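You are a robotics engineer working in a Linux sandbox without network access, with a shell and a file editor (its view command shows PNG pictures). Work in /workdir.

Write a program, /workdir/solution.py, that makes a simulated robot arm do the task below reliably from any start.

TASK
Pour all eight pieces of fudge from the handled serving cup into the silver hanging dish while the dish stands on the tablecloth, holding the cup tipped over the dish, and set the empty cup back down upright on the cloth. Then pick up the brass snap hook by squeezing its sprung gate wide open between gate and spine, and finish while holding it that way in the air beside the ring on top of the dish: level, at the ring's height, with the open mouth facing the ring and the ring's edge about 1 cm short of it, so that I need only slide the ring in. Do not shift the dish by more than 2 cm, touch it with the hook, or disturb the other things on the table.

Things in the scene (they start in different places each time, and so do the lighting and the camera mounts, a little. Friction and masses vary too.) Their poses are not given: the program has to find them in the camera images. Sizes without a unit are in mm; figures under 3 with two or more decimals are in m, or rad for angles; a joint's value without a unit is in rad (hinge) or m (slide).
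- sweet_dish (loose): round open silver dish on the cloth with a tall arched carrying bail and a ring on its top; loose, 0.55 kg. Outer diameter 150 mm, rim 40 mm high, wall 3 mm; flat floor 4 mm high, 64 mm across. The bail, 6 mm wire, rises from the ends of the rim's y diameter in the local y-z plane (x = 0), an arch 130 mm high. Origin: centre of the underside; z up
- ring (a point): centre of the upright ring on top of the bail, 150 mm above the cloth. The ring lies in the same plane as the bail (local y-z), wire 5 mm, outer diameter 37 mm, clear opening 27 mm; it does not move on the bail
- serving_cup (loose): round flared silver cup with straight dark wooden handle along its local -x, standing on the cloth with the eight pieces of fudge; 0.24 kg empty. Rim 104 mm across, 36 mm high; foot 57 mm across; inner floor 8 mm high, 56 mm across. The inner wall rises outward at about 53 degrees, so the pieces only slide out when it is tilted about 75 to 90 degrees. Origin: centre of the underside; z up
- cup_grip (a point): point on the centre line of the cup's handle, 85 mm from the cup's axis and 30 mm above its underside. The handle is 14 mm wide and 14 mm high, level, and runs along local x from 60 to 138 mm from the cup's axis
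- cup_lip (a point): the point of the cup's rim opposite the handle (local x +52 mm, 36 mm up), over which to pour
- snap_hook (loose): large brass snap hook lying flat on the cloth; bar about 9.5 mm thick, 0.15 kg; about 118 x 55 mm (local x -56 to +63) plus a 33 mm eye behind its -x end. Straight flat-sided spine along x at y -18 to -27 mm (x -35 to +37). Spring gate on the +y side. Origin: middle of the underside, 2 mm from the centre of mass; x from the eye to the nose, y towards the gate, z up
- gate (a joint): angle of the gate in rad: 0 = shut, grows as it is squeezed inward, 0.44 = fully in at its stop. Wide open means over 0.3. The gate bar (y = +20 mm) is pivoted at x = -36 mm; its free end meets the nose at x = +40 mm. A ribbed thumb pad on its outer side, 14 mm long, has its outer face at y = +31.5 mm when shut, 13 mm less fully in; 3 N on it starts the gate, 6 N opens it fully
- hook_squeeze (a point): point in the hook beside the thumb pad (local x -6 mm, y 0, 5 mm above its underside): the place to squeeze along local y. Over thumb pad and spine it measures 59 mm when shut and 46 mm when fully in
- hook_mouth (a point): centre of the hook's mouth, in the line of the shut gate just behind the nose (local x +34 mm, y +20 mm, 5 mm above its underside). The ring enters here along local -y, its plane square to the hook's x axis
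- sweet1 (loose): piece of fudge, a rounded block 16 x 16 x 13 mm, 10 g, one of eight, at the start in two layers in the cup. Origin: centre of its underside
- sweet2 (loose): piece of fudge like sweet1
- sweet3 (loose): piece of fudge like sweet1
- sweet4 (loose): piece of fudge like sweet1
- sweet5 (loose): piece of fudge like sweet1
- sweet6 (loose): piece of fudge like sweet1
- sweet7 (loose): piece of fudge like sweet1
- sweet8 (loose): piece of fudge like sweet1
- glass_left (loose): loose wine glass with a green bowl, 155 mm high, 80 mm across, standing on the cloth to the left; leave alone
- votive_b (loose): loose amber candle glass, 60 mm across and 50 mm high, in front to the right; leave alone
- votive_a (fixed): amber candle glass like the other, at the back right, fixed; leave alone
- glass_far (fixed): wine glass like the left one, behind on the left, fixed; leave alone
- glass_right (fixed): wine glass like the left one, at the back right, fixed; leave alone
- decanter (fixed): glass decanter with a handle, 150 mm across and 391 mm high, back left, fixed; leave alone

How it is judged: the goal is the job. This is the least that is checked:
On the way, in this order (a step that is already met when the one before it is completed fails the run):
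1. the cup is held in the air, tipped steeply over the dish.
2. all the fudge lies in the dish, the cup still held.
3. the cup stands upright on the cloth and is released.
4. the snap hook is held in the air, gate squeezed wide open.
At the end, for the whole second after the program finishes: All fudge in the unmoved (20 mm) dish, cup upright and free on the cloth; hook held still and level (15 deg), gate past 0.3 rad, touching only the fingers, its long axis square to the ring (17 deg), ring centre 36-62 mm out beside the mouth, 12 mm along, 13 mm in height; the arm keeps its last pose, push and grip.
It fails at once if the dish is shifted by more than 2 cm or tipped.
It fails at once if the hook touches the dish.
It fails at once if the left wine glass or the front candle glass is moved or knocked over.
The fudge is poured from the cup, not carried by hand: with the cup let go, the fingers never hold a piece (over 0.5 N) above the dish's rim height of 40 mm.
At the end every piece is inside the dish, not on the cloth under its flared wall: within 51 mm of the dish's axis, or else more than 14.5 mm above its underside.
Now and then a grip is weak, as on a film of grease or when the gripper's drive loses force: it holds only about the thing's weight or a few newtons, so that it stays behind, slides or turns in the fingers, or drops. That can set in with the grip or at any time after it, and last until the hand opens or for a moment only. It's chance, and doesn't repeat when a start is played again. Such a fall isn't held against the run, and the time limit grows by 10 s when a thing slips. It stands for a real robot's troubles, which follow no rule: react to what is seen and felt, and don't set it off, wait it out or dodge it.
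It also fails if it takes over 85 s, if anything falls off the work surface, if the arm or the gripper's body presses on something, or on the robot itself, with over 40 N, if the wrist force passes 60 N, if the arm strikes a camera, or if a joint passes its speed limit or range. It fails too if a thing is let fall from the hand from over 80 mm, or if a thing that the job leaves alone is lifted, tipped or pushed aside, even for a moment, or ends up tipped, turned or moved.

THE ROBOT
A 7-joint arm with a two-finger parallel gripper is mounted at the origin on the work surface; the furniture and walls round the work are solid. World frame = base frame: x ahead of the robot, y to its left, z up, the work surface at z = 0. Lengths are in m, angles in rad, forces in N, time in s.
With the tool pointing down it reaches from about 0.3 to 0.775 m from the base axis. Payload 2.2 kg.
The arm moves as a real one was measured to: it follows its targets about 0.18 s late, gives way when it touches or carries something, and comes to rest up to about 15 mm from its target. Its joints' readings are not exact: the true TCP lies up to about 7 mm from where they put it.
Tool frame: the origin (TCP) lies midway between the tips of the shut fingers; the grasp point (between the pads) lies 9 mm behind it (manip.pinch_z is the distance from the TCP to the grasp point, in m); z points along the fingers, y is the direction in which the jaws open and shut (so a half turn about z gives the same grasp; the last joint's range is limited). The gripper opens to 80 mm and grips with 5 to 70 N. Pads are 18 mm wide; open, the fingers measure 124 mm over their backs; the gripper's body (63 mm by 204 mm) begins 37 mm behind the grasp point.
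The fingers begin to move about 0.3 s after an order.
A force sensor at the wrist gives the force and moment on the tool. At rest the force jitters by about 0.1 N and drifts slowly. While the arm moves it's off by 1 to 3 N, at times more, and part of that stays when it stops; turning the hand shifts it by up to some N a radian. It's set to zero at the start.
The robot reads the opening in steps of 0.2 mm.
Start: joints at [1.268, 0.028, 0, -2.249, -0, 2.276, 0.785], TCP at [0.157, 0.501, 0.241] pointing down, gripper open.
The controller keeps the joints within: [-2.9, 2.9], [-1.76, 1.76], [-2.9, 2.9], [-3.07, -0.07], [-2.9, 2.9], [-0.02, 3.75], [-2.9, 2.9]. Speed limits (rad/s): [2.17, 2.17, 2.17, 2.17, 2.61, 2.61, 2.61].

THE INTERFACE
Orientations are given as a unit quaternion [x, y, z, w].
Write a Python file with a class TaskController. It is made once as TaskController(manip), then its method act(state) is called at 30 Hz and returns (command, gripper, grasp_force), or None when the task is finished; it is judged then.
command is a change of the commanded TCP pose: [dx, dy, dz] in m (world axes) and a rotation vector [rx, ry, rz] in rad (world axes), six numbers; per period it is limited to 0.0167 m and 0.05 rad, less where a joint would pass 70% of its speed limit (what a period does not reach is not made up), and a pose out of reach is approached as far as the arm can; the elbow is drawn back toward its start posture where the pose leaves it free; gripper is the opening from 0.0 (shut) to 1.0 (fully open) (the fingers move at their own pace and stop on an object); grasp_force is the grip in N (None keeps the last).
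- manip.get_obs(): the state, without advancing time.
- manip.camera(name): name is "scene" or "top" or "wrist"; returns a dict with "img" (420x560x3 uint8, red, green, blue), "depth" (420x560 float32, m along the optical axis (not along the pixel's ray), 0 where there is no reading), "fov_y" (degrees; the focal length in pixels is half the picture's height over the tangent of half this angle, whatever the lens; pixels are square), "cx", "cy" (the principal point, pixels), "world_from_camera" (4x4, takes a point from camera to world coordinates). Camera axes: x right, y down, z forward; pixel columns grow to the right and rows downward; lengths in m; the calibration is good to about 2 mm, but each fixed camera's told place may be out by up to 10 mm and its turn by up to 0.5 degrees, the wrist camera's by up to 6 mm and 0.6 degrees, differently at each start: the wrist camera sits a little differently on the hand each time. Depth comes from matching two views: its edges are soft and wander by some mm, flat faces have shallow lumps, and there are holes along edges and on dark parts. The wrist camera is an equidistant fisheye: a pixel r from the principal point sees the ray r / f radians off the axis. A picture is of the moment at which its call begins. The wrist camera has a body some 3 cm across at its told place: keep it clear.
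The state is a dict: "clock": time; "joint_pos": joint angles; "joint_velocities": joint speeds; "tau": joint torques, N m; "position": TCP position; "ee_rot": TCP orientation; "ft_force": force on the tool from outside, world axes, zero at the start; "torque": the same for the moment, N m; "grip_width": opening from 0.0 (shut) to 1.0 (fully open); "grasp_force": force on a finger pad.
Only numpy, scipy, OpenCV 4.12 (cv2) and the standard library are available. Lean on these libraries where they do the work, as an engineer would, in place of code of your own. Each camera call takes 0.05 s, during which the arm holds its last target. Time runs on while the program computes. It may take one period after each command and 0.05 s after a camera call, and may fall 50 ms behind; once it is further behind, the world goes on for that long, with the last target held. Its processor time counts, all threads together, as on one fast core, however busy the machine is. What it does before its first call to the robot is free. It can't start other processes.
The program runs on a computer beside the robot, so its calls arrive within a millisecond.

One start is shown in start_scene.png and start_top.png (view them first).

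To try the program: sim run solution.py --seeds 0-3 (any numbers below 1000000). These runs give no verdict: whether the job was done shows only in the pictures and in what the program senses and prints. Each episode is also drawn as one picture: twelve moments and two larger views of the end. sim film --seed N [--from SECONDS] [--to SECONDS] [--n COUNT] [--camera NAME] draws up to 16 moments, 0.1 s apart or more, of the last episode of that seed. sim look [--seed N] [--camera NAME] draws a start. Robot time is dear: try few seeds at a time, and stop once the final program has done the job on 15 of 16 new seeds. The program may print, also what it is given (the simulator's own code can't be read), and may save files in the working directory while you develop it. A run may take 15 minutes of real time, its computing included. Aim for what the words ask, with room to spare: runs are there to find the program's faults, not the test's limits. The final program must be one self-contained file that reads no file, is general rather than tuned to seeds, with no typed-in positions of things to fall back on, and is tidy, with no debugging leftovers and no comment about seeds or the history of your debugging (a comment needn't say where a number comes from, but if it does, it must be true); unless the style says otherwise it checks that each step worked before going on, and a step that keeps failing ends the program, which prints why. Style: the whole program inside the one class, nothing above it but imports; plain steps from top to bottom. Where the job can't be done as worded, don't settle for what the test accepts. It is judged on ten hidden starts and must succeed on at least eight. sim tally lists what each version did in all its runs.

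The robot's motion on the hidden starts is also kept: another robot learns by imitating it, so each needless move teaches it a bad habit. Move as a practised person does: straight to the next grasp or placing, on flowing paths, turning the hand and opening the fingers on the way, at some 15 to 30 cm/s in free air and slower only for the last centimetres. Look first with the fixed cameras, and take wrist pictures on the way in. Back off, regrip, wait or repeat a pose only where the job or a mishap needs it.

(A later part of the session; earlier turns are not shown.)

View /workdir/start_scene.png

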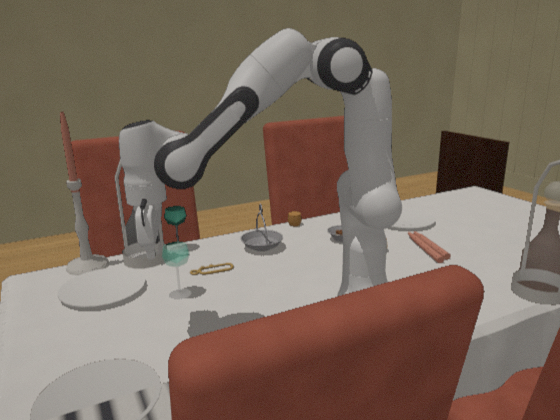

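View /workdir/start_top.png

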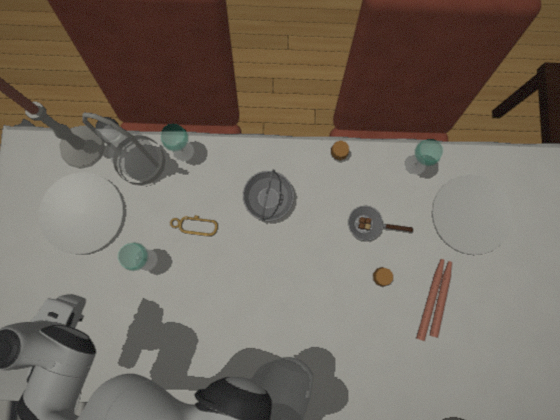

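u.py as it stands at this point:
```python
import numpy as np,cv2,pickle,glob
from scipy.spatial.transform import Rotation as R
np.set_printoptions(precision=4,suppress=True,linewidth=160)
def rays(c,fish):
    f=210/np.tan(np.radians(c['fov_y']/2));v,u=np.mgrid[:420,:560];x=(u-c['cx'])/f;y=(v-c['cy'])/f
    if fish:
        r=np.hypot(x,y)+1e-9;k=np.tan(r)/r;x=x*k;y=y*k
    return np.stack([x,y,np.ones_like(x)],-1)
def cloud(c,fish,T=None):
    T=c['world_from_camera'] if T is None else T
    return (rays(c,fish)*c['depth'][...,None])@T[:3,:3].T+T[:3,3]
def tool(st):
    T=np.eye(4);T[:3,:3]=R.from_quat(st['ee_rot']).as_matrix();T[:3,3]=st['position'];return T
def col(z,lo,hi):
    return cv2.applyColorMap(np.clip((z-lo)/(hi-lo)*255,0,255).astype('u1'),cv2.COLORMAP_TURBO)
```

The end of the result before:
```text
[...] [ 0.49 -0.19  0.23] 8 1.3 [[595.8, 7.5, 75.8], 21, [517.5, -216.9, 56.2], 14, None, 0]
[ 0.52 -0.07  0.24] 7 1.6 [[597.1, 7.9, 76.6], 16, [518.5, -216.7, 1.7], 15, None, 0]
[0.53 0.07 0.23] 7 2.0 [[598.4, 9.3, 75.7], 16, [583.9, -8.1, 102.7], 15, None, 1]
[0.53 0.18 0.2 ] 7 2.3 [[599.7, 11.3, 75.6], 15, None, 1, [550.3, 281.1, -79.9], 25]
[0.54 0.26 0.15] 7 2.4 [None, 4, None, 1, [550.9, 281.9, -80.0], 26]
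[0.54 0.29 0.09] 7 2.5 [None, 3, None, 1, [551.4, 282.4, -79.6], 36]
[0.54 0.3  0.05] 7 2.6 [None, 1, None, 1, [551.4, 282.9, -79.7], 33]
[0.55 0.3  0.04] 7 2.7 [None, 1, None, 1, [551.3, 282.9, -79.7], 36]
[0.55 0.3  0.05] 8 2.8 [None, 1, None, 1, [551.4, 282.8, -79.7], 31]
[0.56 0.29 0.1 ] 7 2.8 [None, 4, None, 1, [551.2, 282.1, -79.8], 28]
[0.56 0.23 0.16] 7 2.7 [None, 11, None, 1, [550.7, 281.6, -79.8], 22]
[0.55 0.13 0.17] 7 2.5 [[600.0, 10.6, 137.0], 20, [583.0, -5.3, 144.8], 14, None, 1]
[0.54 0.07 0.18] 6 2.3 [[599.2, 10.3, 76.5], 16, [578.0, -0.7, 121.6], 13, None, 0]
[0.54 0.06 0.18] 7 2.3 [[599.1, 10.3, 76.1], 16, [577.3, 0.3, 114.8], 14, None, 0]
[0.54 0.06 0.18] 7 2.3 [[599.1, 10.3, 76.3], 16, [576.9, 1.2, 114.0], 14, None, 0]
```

```bash
cd /workdir; cat > tail.py <<'E'


import pickle, time as _t
_Base = TaskController
class _Manip:
    def __init__(s, m): s.m=m; s.pinch_z=m.pinch_z; s.pics=[]
    def get_obs(s): return s.m.get_obs()
    def camera(s, n):
        st=s.m.get_obs(); c=s.m.camera(n); s.pics.append((n,st,c)); return c
def _d(P): return None if P is None else (P[:3,3]*1000).round(1).tolist()+np.degrees(Rotation.from_matrix(P[:3,:3]).as_euler('ZYX')).round(1).tolist()
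class TaskController(_Base):
    def __init__(s, m):
        super().__init__(_Manip(m)); s.log=[]; s.notes=[]
    def note(s,*a): s.notes.append('%.2f '%s.state['clock']+' '.join(str(x) for x in a))
    def route(s,*a,**k):
        super().route(*a,**k); s.note('route',s.times.round(2))
    def fit(s,points,model,pose,free):
        r=super().fit(points,model,pose,free)
        s.note('fit',len(free),_d(r[0]),round(r[1],2),_d(np.linalg.inv(r[0])@s.tool()) if len(free)==6 else '', 'w %.1f'%(s.width()*1000))
        return r
    def act(s, st):
        try: c=super().act(st)
        except Exception:
            import traceback; print(traceback.format_exc()); c=None
        if c is not None:
            s.log.append((st,s.aim.copy(),s.lagged[2].copy(),s.vector(s.tool()),s.push.copy(),c))
            c=s.meddle(c)
        else:
            n='data/run_%d.pkl'%(_t.time()*10); print(n)
            pickle.dump((s.manip.pics,s.log,s.notes),open(n,'wb'))
        return c
    def meddle(s,c): return c
E
cat > rep.py <<'E'
import sys
from u import *
f=sys.argv[1] if len(sys.argv)>1 and sys.argv[1]!='-' else sorted(glob.glob('data/run*'))[-1]
pics,log,notes=pickle.load(open(f,'rb'))
print('\n'.join(notes))
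if len(sys.argv)>2:
  t0,t1,k=map(float,sys.argv[2:5])
  for st,aim,lag,v,push,c in [l for l in log if t0<=l[0]['clock']<=t1][::int(k)]:
    print('%.2f'%st['clock'],(v[:3]*1000).round().astype(int),'e',((lag-v)[:3]*1000).round(1),np.degrees((lag-v)[3:]).round(1),'F',st['ft_force'].round(1),st['torque'].round(2),'w%.1f g%.0f'%(st['grip_width']*80,st['grasp_force']))
ims=[cv2.putText(cv2.resize(c['img'][...,::-1],(350,262),interpolation=cv2.INTER_AREA),'%.1f'%st['clock'],(5,20),0,.7,(0,0,255),2) for _,st,c in pics[2:]][-35:]
while len(ims)%5: ims.append(ims[0]*0)
cv2.imwrite('m.png',np.vstack([np.hstack(ims[i:i+5]) for i in range(0,len(ims),5)]))
E
cat solution.py tail.py > dev.py; sim run dev.py --seeds 1; python3 rep.py - 0 99 6
```

View /workdir/m.png

```text
seed 1: ran (24.84 s, 0.26 s of it while the program computed)
  peaks (forces smoothed over 0.04 s; joint_speed as a share of its limit): {'wrist_N': 5.04, 'joint_speed': 0.67}
  printed:
    20.7667 1485 [0.08676124 0.06929463 0.00201251]
    22.4833 2933 [0.0294542  0.05843202 0.00843674]
    22.9333 2730 [0.03466115 0.05650438 0.00534294]
    23.3833 2765 [0.03406231 0.05695394 0.00453649]
    Done at 23.4 s: the hook is held open beside the ring.
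    data/run_17992231723.pkl
seed 1 drawn, picture: /workdir/pics/film_20_1.png
1 run
0.00 fit 3 [569.1, 64.9, 0.0, 105.1, 0.0, 0.0] 576  w 80.0
0.00 fit 3 [479.7, -245.3, 0.0, 71.4, 0.0, 0.0] 486  w 80.0
0.00 fit 3 [496.4, 260.2, 0.0, 89.5, 0.0, 0.0] 173  w 80.0
0.00 fit 3 [497.9, 242.6, 0.0, -89.6, 0.0, 0.0] 255  w 80.0
0.00 route [0.   1.95 3.55 4.17 4.75]
2.55 fit 3 [580.1, 52.3, 0.0, 105.6, 0.0, 0.0] 2169  w 80.0
4.13 fit 3 [486.4, -262.2, 0.0, 69.4, 0.0, 0.0] 3450  w 26.9
5.72 fit 6 [487.7, -260.6, 0.9, 70.5, -0.3, -0.1] 11235 [-93.0, -0.7, 19.3, 0.0, -25.0, 179.5] w 13.3
5.72 route [0.   0.26 2.02 2.63 3.15 3.81 4.47]
6.00 fit 6 [490.2, -261.9, 2.0, 70.3, 1.1, 0.1] 11080 [-97.1, -0.0, 22.2, -0.4, -25.9, 179.3] w 13.3
6.88 fit 6 [535.5, -208.1, 46.1, 82.6, 1.7, -0.8] 10880 [-86.7, -8.2, 19.9, 1.6, -25.7, 179.1] w 13.3
7.73 fit 6 [612.3, -110.8, 47.2, 104.1, 8.1, -0.3] 10928 [-89.9, -4.5, 21.3, 0.5, -25.6, 179.3] w 13.3
8.05 fit 6 [629.1, -83.5, 56.4, 105.7, 13.6, 0.2] 11010 [-90.7, -2.1, 26.2, 0.2, -23.7, 179.2] w 13.3
8.37 fit 6 [614.9, -64.0, 69.8, 105.6, 27.4, 0.3] 11144 [-94.0, 3.9, 24.4, 0.3, -22.2, 179.9] w 13.3
8.62 fit 6 [603.7, -49.6, 74.4, 105.6, 38.2, -0.2] 11362 [-93.4, -1.1, 24.6, 0.1, -23.4, 179.8] w 13.3
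8.90 fit 6 [608.2, -51.3, 78.0, 105.7, 50.2, 0.2] 11308 [-94.3, 0.8, 22.0, 0.2, -22.7, 179.6] w 13.3
9.22 fit 6 [605.5, -37.7, 84.1, 105.6, 62.5, 0.0] 11930 [-96.4, -0.2, 24.2, 0.1, -23.3, 179.5] w 13.3
9.53 fit 6 [602.1, -44.3, 92.6, 105.5, 72.1, 0.2] 13140 [-94.0, 1.5, 22.4, 0.0, -23.5, 179.7] w 13.3
9.88 fit 6 [596.3, -30.3, 97.1, 103.7, 84.1, -1.9] 8568 [-95.0, 0.1, 23.8, 0.4, -22.8, 179.8] w 13.3
10.20 fit 6 [600.4, -25.3, 102.1, -75.2, 85.5, 179.5] 8766 [-95.7, -0.6, 20.6, 0.2, -23.5, 179.6] w 13.3
10.32 fit 6 [601.0, -24.7, 104.8, -77.1, 82.8, 177.9] 8964 [-93.8, -0.8, 21.4, 0.1, -24.6, 179.1] w 13.3
10.32 route [0.   0.52 0.81 1.21 2.97 3.39]
11.53 fit 6 [609.6, -65.5, 68.3, 105.4, 30.4, 0.4] 13258 [-100.6, 0.4, 7.2, 0.3, -29.4, 179.5] w 13.3
14.55 route [0.   0.34 1.85 2.55 2.98 3.42 3.82]
16.68 fit 3 [579.7, 51.1, 0.0, 105.5, 0.0, 0.0] 2776  w 80.0
17.53 fit 3 [509.2, 230.8, 0.0, -87.3, 0.0, 0.0] 2165  w 80.0
17.53 fit 3 [508.1, 225.0, 0.0, 92.7, 0.0, 0.0] 1956  w 80.0
19.35 fit 6 [518.0, 232.6, 0.6, -84.1, -0.2, 0.6] 5781 [-3.2, -4.4, -0.2, 176.2, 0.3, -179.6] w 45.1
19.35 route [0.   0.26 0.58 1.17 1.92]
20.77 fit 6 [491.0, 118.4, 148.3, -74.5, 0.2, 0.1] 5547 [1.8, -7.0, -2.4, 176.1, 0.3, -179.3] w 45.1
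20.77 fit 3 [580.9, 53.2, 0.0, 105.7, 0.0, 0.0] 1485  w 45.1
22.48 fit 6 [516.1, 64.7, 141.9, -74.1, 0.2, -0.2] 5544 [-3.1, -4.5, -0.2, 175.9, 0.4, -179.5] w 45.1
22.48 fit 3 [580.4, 52.4, 0.0, 105.7, 0.0, 0.0] 2933  w 45.1
22.93 fit 6 [516.4, 69.6, 144.7, -73.6, 0.1, 0.0] 5553 [-3.3, -4.6, 0.2, 175.9, 0.4, -179.6] w 45.1
22.93 fit 3 [580.4, 52.3, 0.0, 105.8, 0.0, 0.0] 2730  w 45.1
23.38 fit 6 [516.1, 69.3, 145.5, -73.9, 0.0, 0.0] 5568 [-3.7, -4.4, -0.2, 176.0, 0.3, -179.5] w 45.1
23.38 fit 3 [580.3, 52.4, 0.0, 105.7, 0.0, 0.0] 2765  w 45.1
0.00 [157 501 239] e [0. 0. 0.] [0. 0. 0.] F [0. 0. 0.] [ 0.   -0.01  0.  ] w80.0 g0
0.45 [158 501 239] e [ 2.5 -2.5 -0.1] [ 0.  -0.   0.4] F [-1.   0.6  0.3] [0.03 0.08 0.01] w80.0 g0
0.65 [177 492 238] e [-0.5 -5.9  1.2] [ 0.3 -0.   0.8] F [-0.5  1.5 -0.6] [ 0.1   0.07 -0.  ] w80.0 g0
0.85 [211 465 235] e [-5.6 -1.2  2.3] [ 0.6 -0.3  0.6] F [-0.1  0.1 -0.5] [ 0.02 -0.03 -0.  ] w80.0 g0
1.05 [244 433 238] e [-0.6 -0.3 -2.3] [-0.1 -0.1  0.3] F [-1.1  0.5  1.1] [ 0.02  0.06 -0.01] w80.0 g0
1.25 [288 392 235] e [-1.2  1.6 -0.4] [-0.  -0.1  0.2] F [0.2 0.8 0.4] [ 0.02  0.02 -0.  ] w80.0 g0
1.45 [335 348 230] e [-3.7  2.1  2.1] [ 0.  -0.2  0.2] F [ 2.1  1.6 -0.8] [-0.01 -0.04 -0.01] w80.0 g0
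1.65 [375 302 231] e [-0.3  0.5 -1.2] [-0.1 -0.1  0. ] F [-0.   2.4 -0.2] [ 0.01  0.01 -0.  ] w80.0 g0
1.85 [412 251 230] e [ 0.7  2.9 -2.6] [-0.4 -0.   0. ] F [1.7 1.3 1.9] [-0.04 -0.03 -0.01] w80.0 g0
2.05 [438 203 227] e [ 1.8  2.3 -2.8] [-0.4  0.  -0.1] F [1.2 0.9 0.3] [-0.07 -0.02 -0.01] w80.0 g0
2.25 [455 160 220] e [-0.  -1.4  0.6] [ 0.  -0.1 -0.2] F [ 2.5  2.2 -0.6] [-0.   -0.03 -0.01] w80.0 g0
2.45 [464 110 213] e [-3.8  0.1  4.6] [ 0.8 -0.3 -0.2] F [ 1.2  0.9 -0.2] [ 0.02 -0.01 -0.02] w80.0 g0
2.70 [462  37 214] e [ 1.3  1.3 -1.3] [ 0.  -0.1 -0.3] F [ 0.6 -2.3  0.5] [-0.36  0.08 -0.02] w80.0 g0
2.90 [463  -8 213] e [  6.8 -16.6  -4.5] [-0.3  0.  -0.6] F [0.3 3.6 0.3] [0.04 0.03 0.01] w80.0 g0
3.10 [466 -99 202] e [ 8.1  2.2 -0.2] [-1.   0.9  0.7] F [ 0.  -0.5 -1.2] [-0.39  0.13 -0.02] w64.5 g0
3.30 [ 471 -177  196] e [ 4.9 15.5 -1.9] [-0.1  0.4  0.6] F [-0.5 -2.4 -0.9] [-0.68  0.21 -0.03] w44.6 g0
3.50 [ 479 -208  186] e [-2.4 -8.7 -0.3] [ 0.3 -0.2 -0.4] F [ 0.3  1.6 -1.5] [-0.37  0.13 -0.01] w28.1 g0
3.70 [ 475 -265  174] e [2.1 4.2 1.5] [ 0.5 -0.3  0.2] F [-0.6 -2.3 -2.4] [-0.72  0.26 -0.03] w26.9 g0
3.90 [ 474 -299  163] e [ 3.3  6.3 -1.4] [-0.1 -0.   0. ] F [-1.6 -2.4 -0.7] [-0.77  0.29 -0.02] w26.9 g0
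4.10 [ 479 -305  138] e [ -6.2 -11.3  -3.9] [-0.1 -0.6 -0.7] F [ 0.6  0.9 -0.3] [-0.44  0.13 -0.02] w26.9 g0
4.35 [ 458 -342   85] e [4.9 3.9 1.6] [-0.5 -0.2 -0. ] F [-0.6 -2.  -0.4] [-0.7   0.32  0.02] w26.9 g0
4.55 [ 457 -346   53] e [0.5 0.4 5.7] [-0.2 -0.2 -0.1] F [ 0.2 -1.  -1.6] [-0.7   0.29 -0.  ] w26.9 g0
4.75 [ 462 -341   41] e [-6.7 -6.  -0.6] [-0.1  0.2 -0.5] F [ 0.7  0.2 -0.8] [-0.53  0.18 -0.02] w26.9 g0
4.95 [ 453 -351   31] e [ 1.6  3.3 -2.9] [-0.5  0.7  0.7] F [-1.5 -2.4 -1.4] [-0.69  0.33 -0.01] w26.9 g0
5.15 [ 454 -348   21] e [ 0.4 -0.   2.7] [-0.4  0.3 -0.5] F [-0.7 -1.2 -1.4] [-0.66  0.3   0.01] w26.9 g0
5.35 [ 460 -344   21] e [-6.2 -3.3  2.1] [ 0.1  0.4 -1.2] F [ 0.1 -0.8 -1. ] [-0.56  0.19 -0.03] w26.9 g0
5.55 [ 455 -350   20] e [-0.5  2.5  3.1] [-0.2  0.4 -0.8] F [-0.6 -1.4 -1.1] [-0.66  0.32  0.01] w20.9 g0
5.80 [ 458 -348   20] e [-3.6  0.3  3.5] [-0.1  0.4 -1.1] F [-0.6 -1.5 -1.4] [-0.67  0.37  0.05] w13.3 g70
6.00 [ 458 -353   26] e [-3.9  4.   4.6] [ 0.3  0.2 -0.4] F [-1.1 -1.1 -5.9] [-1.34  0.54 -0.01] w13.3 g70
6.25 [ 458 -355   42] e [-1.   7.5  2.2] [0.4 0.6 0.1] F [-1.5 -1.6 -4.6] [-1.44  0.63 -0.02] w13.3 g70
6.45 [ 470 -336   55] e [-0.5 -3.6 -2.9] [-0.3  0.2 -0.3] F [ 0.6 -1.2 -4.9] [-1.31  0.4  -0.06] w13.3 g70
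6.65 [ 485 -320   58] e [ 5.8 -5.2 -0.9] [ 0.1  0.  -0.1] F [-1.2 -1.  -5.6] [-1.36  0.52  0.07] w13.3 g70
6.85 [ 517 -305   67] e [ 2.5 -0.5 -5.4] [ 0.   0.4 -0. ] F [-0.1 -0.7 -5.1] [-1.38  0.28 -0.01] w13.3 g70
7.10 [ 555 -275   65] e [ 3.2 -0.7  2. ] [-0.2  0.2  0.9] F [-1.2 -0.6 -5.5] [-1.47  0.23  0.03] w13.3 g70
7.30 [ 590 -248   70] e [-0.4 -1.4  1. ] [-0.  -0.1 -0.7] F [ 1.3 -1.  -6. ] [-1.3  -0.07 -0.01] w13.3 g70
7.50 [ 620 -220   80] e [-4.1 -3.5 -3.4] [-0.   0.2 -0.2] F [ 2.4  1.  -3.3] [-1.06 -0.26 -0.09] w13.3 g70
7.70 [ 632 -202   79] e [1.8 2.9 3.5] [-0.2 -0.2 -0.1] F [ 1.4  0.1 -5.2] [-1.21 -0.22 -0.01] w13.3 g70
7.95 [ 648 -176   88] e [-5.8  3.3  6.1] [-1.3 -0.3  0. ] F [ 2.7  0.5 -5.1] [-1.04 -0.24 -0.02] w13.3 g70
8.20 [ 650 -148  115] e [-12.8  -1.   -0.4] [-0.5 -0.2 -0.3] F [ 2.9  4.4 -4. ] [-0.46 -0.34 -0.06] w13.3 g70
8.45 [ 628 -132  138] e [2.  7.4 0.7] [ 0.9 -0.9 -0.1] F [ 1.7  1.2 -3.8] [-0.39  0.01 -0.02] w13.3 g70
8.70 [ 621 -103  154] e [ 3.4 -1.3  1.1] [-1.5 -0.4 -0.1] F [ 1.2  3.  -3.6] [ 0.35  0.1  -0.02] w13.3 g70
8.90 [619 -93 165] e [0.8 2.8 0.5] [ 1.5  0.1 -0. ] F [ 1.4  1.7 -3.6] [0.68 0.05 0.02] w13.3 g70
9.15 [614 -70 171] e [ 1.4 -3.3  4.3] [-1.1 -0.1  0.1] F [ 1.3  4.4 -2.8] [ 1.32  0.29 -0.01] w13.3 g70
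9.40 [610 -55 186] e [ 0.8 -1.9 -3.5] [-0.8  0.2  0.2] F [ 0.9  5.8 -2.5] [1.63 0.33 0.07] w13.3 g70
9.65 [601 -45 189] e [ 5.   4.9 -0.9] [-0.5 -0.4  0.2] F [ 1.2  4.5 -2.1] [ 1.54  0.35 -0.  ] w13.3 g70
9.85 [595 -24 192] e [ 6.5 -0.9 -0.4] [-0.8 -0.3 -0.1] F [ 0.5  5.3 -1.7] [1.85 0.47 0.01] w13.3 g70
10.10 [592  -3 192] e [ 3.5 -1.1  2.9] [-1.1  0.  -0.1] F [ 1.   6.9 -3.4] [2.29 0.55 0.06] w13.3 g70
10.40 [594   9 195] e [-0.9 -1.5  1.4] [0.4 0.1 0.1] F [ 0.7  7.1 -3.5] [2.27 0.55 0.07] w13.3 g70
10.60 [599   4 192] e [-3.7 -7.1  1.4] [2.5 1.3 0.5] F [ 0.8  8.7 -3.6] [2.14 0.53 0.06] w13.3 g70
10.80 [612 -33 183] e [-8.7  2.7  3.9] [1.5 0.1 1.3] F [ 0.3  7.6 -3.6] [1.96 0.4  0.08] w13.3 g70
11.00 [614 -74 183] e [-2.6 13.  -5.6] [-0.7 -0.3  0.9] F [ 1.1  2.  -0.8] [ 1.17  0.28 -0.02] w13.3 g70
11.20 [612 -87 170] e [ 7.9 -2.4 -5.9] [0.  0.  0.3] F [ 0.5  4.3 -1. ] [ 0.88  0.19 -0.01] w13.3 g70
11.40 [ 616 -105  147] e [ 11.4 -11.   -2.8] [ 1.1 -0.5  0.3] F [ 1.   4.3 -3.7] [ 0.55  0.15 -0.03] w13.3 g70
11.65 [ 634 -159  115] e [ 4.3  4.2 -4.9] [ 2.1 -0.6 -0.2] F [ 1.9 -1.  -3.4] [-0.45 -0.07  0.  ] w13.3 g70
11.85 [ 636 -180   86] e [ 0.2 -8.6  2.3] [ 1.2 -0.4 -0.8] F [ 1.8  3.9 -2.8] [-0.5  -0.27 -0.08] w13.3 g70
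12.05 [ 626 -228   69] e [-3.8  8.3  7.4] [-1.1  0.  -0. ] F [ 3.9 -1.2 -5.4] [-1.34 -0.33 -0.09] w13.3 g70
12.25 [ 607 -259   70] e [-8.4 11.5 -0.4] [-0.5  0.5 -0.5] F [ 1.7 -1.1 -3.3] [-1.3  -0.1  -0.04] w13.3 g70
12.45 [ 579 -262   64] e [-10.4 -11.7   0.8] [-0.5  0.1 -1.6] F [ 2.8  3.4 -4. ] [-0.84 -0.1  -0.08] w13.3 g70
12.65 [ 534 -304   57] e [3.4 7.1 2.7] [-0.1 -0.2  0.5] F [ 0.1 -1.9 -3.8] [-1.41  0.27  0.03] w13.3 g70
12.85 [ 503 -325   58] e [ 3.6  6.8 -2.3] [-0.4  0.1  0.6] F [-0.5 -1.8 -3.8] [-1.34  0.39  0.01] w13.3 g70
13.05 [ 487 -322   52] e [ -6.  -12.1  -0. ] [ 0.1 -0.1 -1. ] F [ 0.5  1.8 -4. ] [-0.97  0.28 -0.  ] w13.3 g70
13.25 [ 458 -348   45] e [5.  2.9 1. ] [-0.1 -0.2  0.7] F [-0.1 -0.7 -4. ] [-1.28  0.55  0.  ] w13.3 g70
13.45 [ 449 -354   43] e [ 5.7  5.1 -3.9] [-0.2  0.   0.4] F [-2.  -3.3 -3.8] [-1.35  0.63  0.02] w13.3 g70
13.65 [ 460 -338   33] e [ -6.3 -12.6  -5.6] [ 0.1  0.2 -1.1] F [ 1.9  1.  -4. ] [-0.9   0.27 -0.04] w13.3 g70
13.85 [ 447 -347   18] e [ 5.9 -3.5  2.8] [ 0.1 -0.2  0.7] F [-1.   1.1  1.5] [ 0.44 -0.03  0.08] w13.3 g70
14.05 [ 451 -354   22] e [ 2.4  3.6 -3.7] [0.2 0.6 0.8] F [-0.6 -2.6 -3.2] [-1.26  0.51 -0.05] w13.3 g70
14.25 [ 456 -344   19] e [-2.8 -6.  -0.5] [-0.4  0.3 -0.1] F [ 0.1 -0.5 -1.7] [-0.71  0.3  -0.04] w13.3 g70
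14.45 [ 455 -348   19] e [-2.  -2.6 -0.8] [-0.3  0.4  0. ] F [-1.3 -0.5 -1.6] [-0.64  0.31  0.02] w14.5 g0
14.65 [ 455 -349   20] e [-1.6 -1.  -0.8] [-0.2  0.5 -0. ] F [-0.6 -1.1 -1.1] [-0.65  0.3  -0.01] w26.4 g0
14.85 [ 457 -349   24] e [-3.4 -1.3  7.4] [-0.1  0.5 -0.5] F [-0.6 -0.4 -2.2] [-0.67  0.33  0.01] w26.9 g0
15.05 [ 460 -354   57] e [-5.1  5.5 -1.1] [-0.4  0.7 -0.4] F [-0.7 -1.3 -1.1] [-0.68  0.3  -0.01] w26.9 g0
15.25 [ 462 -343   89] e [-3.1  7.2 -6.6] [-0.7  0.5 -0.1] F [-1.  -2.6 -0.8] [-0.73  0.29 -0.03] w26.9 g0
15.45 [ 468 -304  103] e [-2.8 -3.2  6. ] [-0.9 -0.6 -0.4] F [-1.3 -1.3 -2.2] [-0.62  0.28  0.01] w26.9 g0
15.65 [ 481 -261  139] e [-6.8 -1.7 -1.8] [-0.2 -0.1 -0.3] F [-0.1 -0.7 -0.9] [-0.51  0.11 -0.03] w26.9 g0
15.85 [ 484 -207  171] e [ 0.8 -2.  -6.8] [-0.1 -0.2 -0.1] F [-0.5 -0.8  0.9] [-0.37  0.14  0.  ] w42.7 g0
16.05 [ 493 -143  184] e [ 1.9 -6.4  3.4] [ 0.1 -0.4 -0.3] F [ 0.3  0.4 -1.6] [-0.17  0.07 -0.  ] w62.3 g0
16.25 [504 -86 205] e [-1.3 -2.1  0.3] [ 0.   0.5 -0. ] F [ 1.   1.  -0.7] [-0.13 -0.04 -0.01] w79.0 g0
16.45 [504 -29 220] e [ 3.6 -2.  -3.6] [0.2 0.1 0. ] F [1.2 1.7 0.4] [-0.01  0.01 -0.01] w80.0 g0
16.65 [504  22 218] e [ 6.   0.5 -2.7] [0.2 0.1 0.2] F [1.1 0.5 0.8] [-0.02 -0.05 -0.01] w80.0 g0
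16.90 [504  78 200] e [ 7.1 11.2 -3.6] [ 0.5 -0.7  0.1] F [ 1.6 -0.2  0.4] [-0.1  0.   0. ] w80.0 g0
17.10 [509 138 173] e [ 2.2  2.9 -4. ] [ 0.4  0.6 -0. ] F [1.1 1.3 0.8] [-0.05 -0.03 -0.01] w80.0 g0
17.30 [505 192 130] e [  6.2 -17.9   6.8] [-0.4 -0.9 -0.3] F [ 0.6  4.2 -1. ] [ 0.37  0.11 -0.01] w80.0 g0
17.50 [516 178  98] e [-4.7 14.4  1. ] [ 0.1 -0.   0.7] F [ 2.1 -1.4 -0.1] [-0.28 -0.09 -0.01] w80.0 g0
17.75 [508 214  61] e [ 3.5 -3.9 -2.6] [-0.  -0.5  0. ] F [0.2 2.1 1.1] [ 0.05  0.07 -0.01] w80.0 g0
17.95 [508 233  33] e [ 2.6 -6.7  1.7] [-0.  -0.1 -0.2] F [ 0.7  2.5 -0.8] [0.11 0.05 0.01] w80.0 g0
18.15 [515 228  15] e [-4.3  7.1  4. ] [ 0.2 -0.1  0.9] F [ 1.9  0.1 -0.3] [-0.11 -0.05 -0.02] w80.0 g0
18.35 [511 240  10] e [ 0.  -3.2 -2. ] [ 0.1  0.1 -0.3] F [1.1 2.3 0.6] [0.08 0.04 0.  ] w80.0 g0
18.55 [510 238   3] e [ 0.7 -0.9 -0.5] [ 0.5  0.2 -0.4] F [0.6 1.4 0.4] [ 0.03  0.05 -0.01] w80.0 g0
18.75 [514 232   1] e [-2.8  4.6  1.4] [0.4 0.3 0.7] F [1.5 0.4 0.3] [-0.07  0.01 -0.02] w80.0 g0
18.95 [512 238   1] e [-1.3 -0.7  0.7] [0.2 0.2 0.6] F [ 1.1  1.2 -0.1] [ 0.03  0.05 -0.01] w76.6 g0
19.15 [513 236   0] e [-1.9  1.3  1.3] [0.3 0.2 0.7] F [0.6 1.  0.6] [ 0.05  0.13 -0.02] w57.7 g4
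19.35 [513 235   0] e [-2.5  1.6  1.4] [0.5 0.2 0.6] F [ 0.5 -0.2  3.1] [-0.33  0.23  0.01] w45.1 g34
19.60 [514 235   1] e [-1.8 -0.6  4.7] [0.2 0.1 0.4] F [ 0.9  1.2 -1.6] [ 0.02  0.05 -0.01] w45.1 g34
19.80 [520 232  10] e [-6.8 -4.   8.8] [-0.2  0.5  0.2] F [ 2.   0.9 -2.7] [ 0.04  0.   -0.01] w45.1 g34
20.00 [522 217  44] e [-8.8 -3.4  0.8] [0.3 0.3 0.2] F [ 1.3  1.7 -1.7] [ 0.05 -0.01 -0.01] w45.1 g34
20.20 [514 192  80] e [-4.1  1.1 -4. ] [0.2 0.2 0.4] F [ 1.   2.5 -0.3] [ 0.   -0.01 -0.01] w45.1 g34
20.40 [502 165 109] e [-0.7  1.9  2.4] [ 0.1 -0.3  0.1] F [ 0.5  1.2 -2.6] [-0.01  0.03 -0.01] w45.1 g34
20.60 [493 139 141] e [-0.2  0.7 -5.7] [-0.  -0.  -0.1] F [ 0.6  0.8 -0.6] [-0.04  0.   -0.01] w45.1 g34
20.85 [484 111 144] e [ 8.2 -0.9 -0.7] [-0.2 -0.4 -0.1] F [ 0.7  1.2 -2.2] [-0.06  0.06 -0.02] w45.1 g34
21.05 [490  91 143] e [7.9 0.2 1.2] [-0.1 -0.2 -0. ] F [ 1.1  1.8 -2. ] [ 0.01  0.03 -0.02] w45.1 g34
21.25 [505  70 147] e [ 0.6  4.7 -3.8] [-0.   0.7  0.1] F [ 1.5  0.6 -1.4] [-0.15 -0.07 -0.02] w45.1 g34
21.45 [507  68 140] e [ 1.6 -0.1  2.3] [-0.  -0.  -0.1] F [ 1.4  1.9 -1.7] [ 0.01  0.01 -0.02] w45.1 g34
21.65 [509  69 140] e [ 0.1 -1.8  2.4] [-0.   0.  -0.1] F [ 1.3  2.1 -1.3] [-0.   -0.   -0.02] w45.1 g34
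21.85 [511  67 142] e [-1.6 -0.4  0.6] [ 0.   0.  -0.1] F [ 1.6  1.9 -1.3] [-0.01 -0.02 -0.02] w45.1 g34
22.05 [511  66 142] e [-1.3  0.2  0.8] [ 0.  -0.1 -0. ] F [ 1.3  1.6 -1.7] [-0.03 -0.01 -0.02] w45.1 g34
22.25 [511  67 142] e [-1.3  0.1  0.8] [-0.  -0.1 -0. ] F [ 1.3  1.9 -1.5] [-0.01 -0.02 -0.02] w45.1 g34
22.45 [511  67 142] e [-1.3  0.1  0.8] [-0.  -0.1 -0. ] F [ 1.3  1.7 -1.6] [-0.01 -0.01 -0.02] w45.1 g34
22.70 [511  67 142] e [-1.1  0.7  1.4] [-0.1 -0.1 -0.1] F [ 1.4  1.3 -1.6] [-0.05 -0.01 -0.02] w45.1 g34
22.90 [511  71 144] e [-1.1 -1.1  0.1] [-0.1  0.1 -0.6] F [ 1.8  2.2 -1.2] [ 0.02 -0.01 -0.02] w45.1 g34
23.15 [511  70 145] e [-1.   1.  -0.4] [-0.1  0.  -0.5] F [ 1.3  1.8 -1.3] [-0.03 -0.01 -0.03] w45.1 g34
23.35 [511  71 145] e [-0.9  0.6 -0.1] [-0.1 -0.  -0.4] F [ 1.2  1.6 -1.3] [-0.02 -0.   -0.02] w45.1 g34
```

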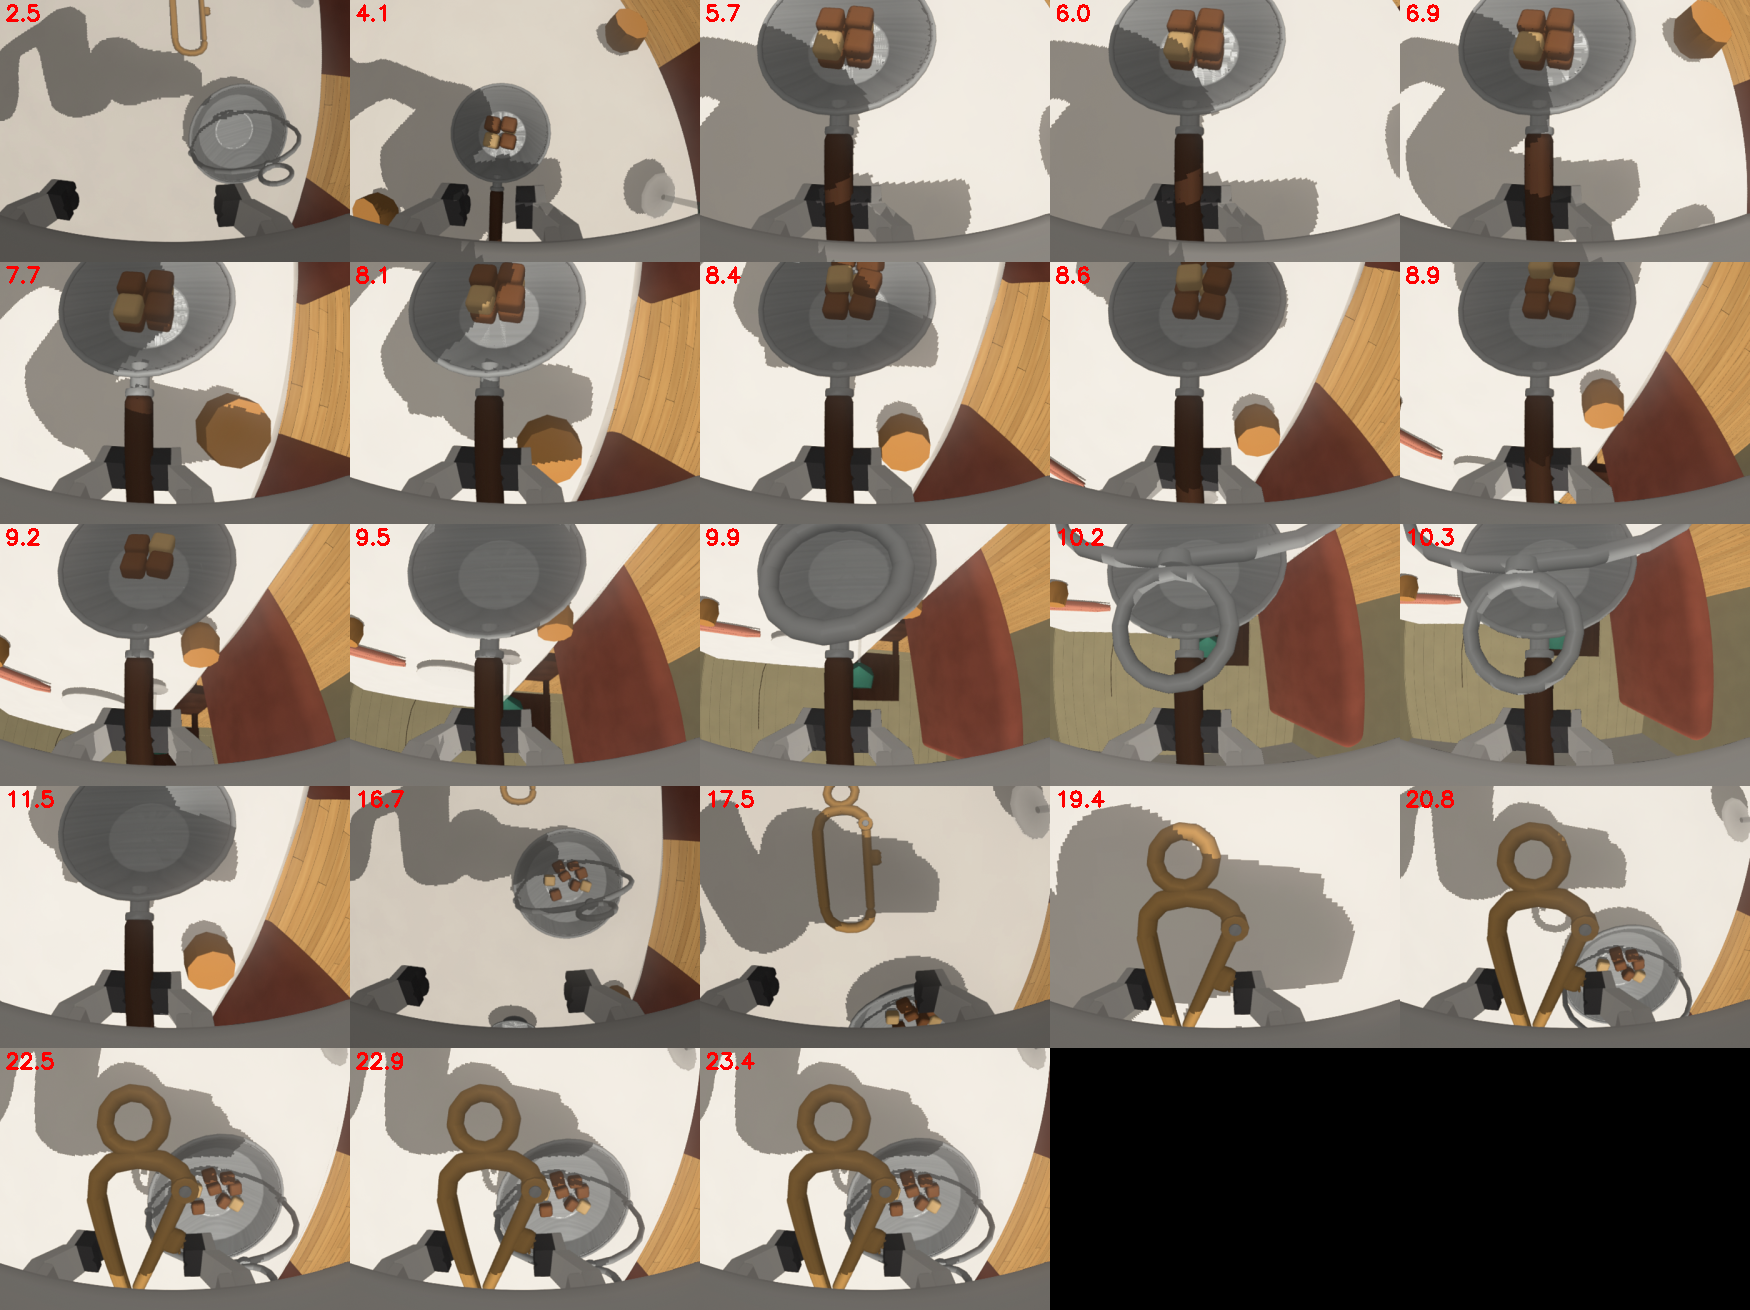

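```bash
cd /workdir; cat > ident.py <<'E'
from u import *
from scipy.optimize import least_squares as ls
pics,log,notes=pickle.load(open(sorted(glob.glob('data/run*'))[0],'rb'))
t=np.array([l[0]['clock'] for l in log]);p=np.array([l[0]['position'] for l in log]);u=p[0]+np.cumsum([l[5][0][:3] for l in log],0)
tn=np.r_[t[1:],t[-1]+1/30]-1/30
az=np.arctan2(p[:,1],p[:,0]);ax={'tan':np.c_[-np.sin(az),np.cos(az),0*az],'rad':np.c_[np.cos(az),np.sin(az),0*az],'z':np.tile([0,0,1.],(len(t),1))}
g=np.arange(1,23,1/30);P=np.stack([np.interp(g,t,p[:,k]) for k in range(3)],1);V=np.gradient(P,g,axis=0);A=np.gradient(V,g,axis=0)
for n,e in ax.items():
  E=np.stack([np.interp(g,t,e[:,k]) for k in range(3)],1);v=(V*E).sum(1);a=(A*E).sum(1);k=abs(v)>.015
  for dl in(0,.03,.06,.09,.12):
    U=np.stack([np.interp(g-dl,tn,u[:,j]) for j in range(3)],1);y=((U-P)*E).sum(1);X=np.c_[a,v,np.sign(v),0*v+1]
    w=np.linalg.lstsq(X[k],y[k],rcond=None)[0];print(n,dl,w,(y-X@w)[k].std().round(4))
ring=np.array([.580,.052,.15]);d=[np.linalg.norm(l[0]['position']+tool(l[0])[:3,:3]@[.0664,.0142,-.0916]-ring) for l in log];print('camera-ring centre',min(d))
E
python3 ident.py
```

```text
tan 0 [0.0182 0.1708 0.0006 0.0003] 0.0097
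tan 0.03 [0.0163 0.1498 0.0005 0.0005] 0.0068
tan 0.06 [0.0138 0.1274 0.0004 0.0006] 0.0047
tan 0.09 [0.0108 0.1037 0.0004 0.0007] 0.0039
tan 0.12 [0.0076 0.0784 0.0003 0.0008] 0.0043
rad 0 [ 0.0214  0.3082 -0.0005  0.    ] 0.0092
rad 0.03 [0.0182 0.2835 0.0001 0.0001] 0.0082
rad 0.06 [0.0147 0.2569 0.0007 0.0001] 0.0075
rad 0.09 [0.011  0.2282 0.0012 0.0001] 0.0069
rad 0.12 [ 0.0073  0.1972  0.0018 -0.    ] 0.0064
z 0 [0.0215 0.1967 0.003  0.0039] 0.0083
z 0.03 [0.0191 0.1778 0.0027 0.0039] 0.0071
z 0.06 [0.0159 0.1578 0.0025 0.0039] 0.0062
z 0.09 [0.0121 0.1364 0.0022 0.0039] 0.0058
z 0.12 [0.008  0.113  0.0019 0.0039] 0.0057
camera-ring centre 0.040551629990587944
```

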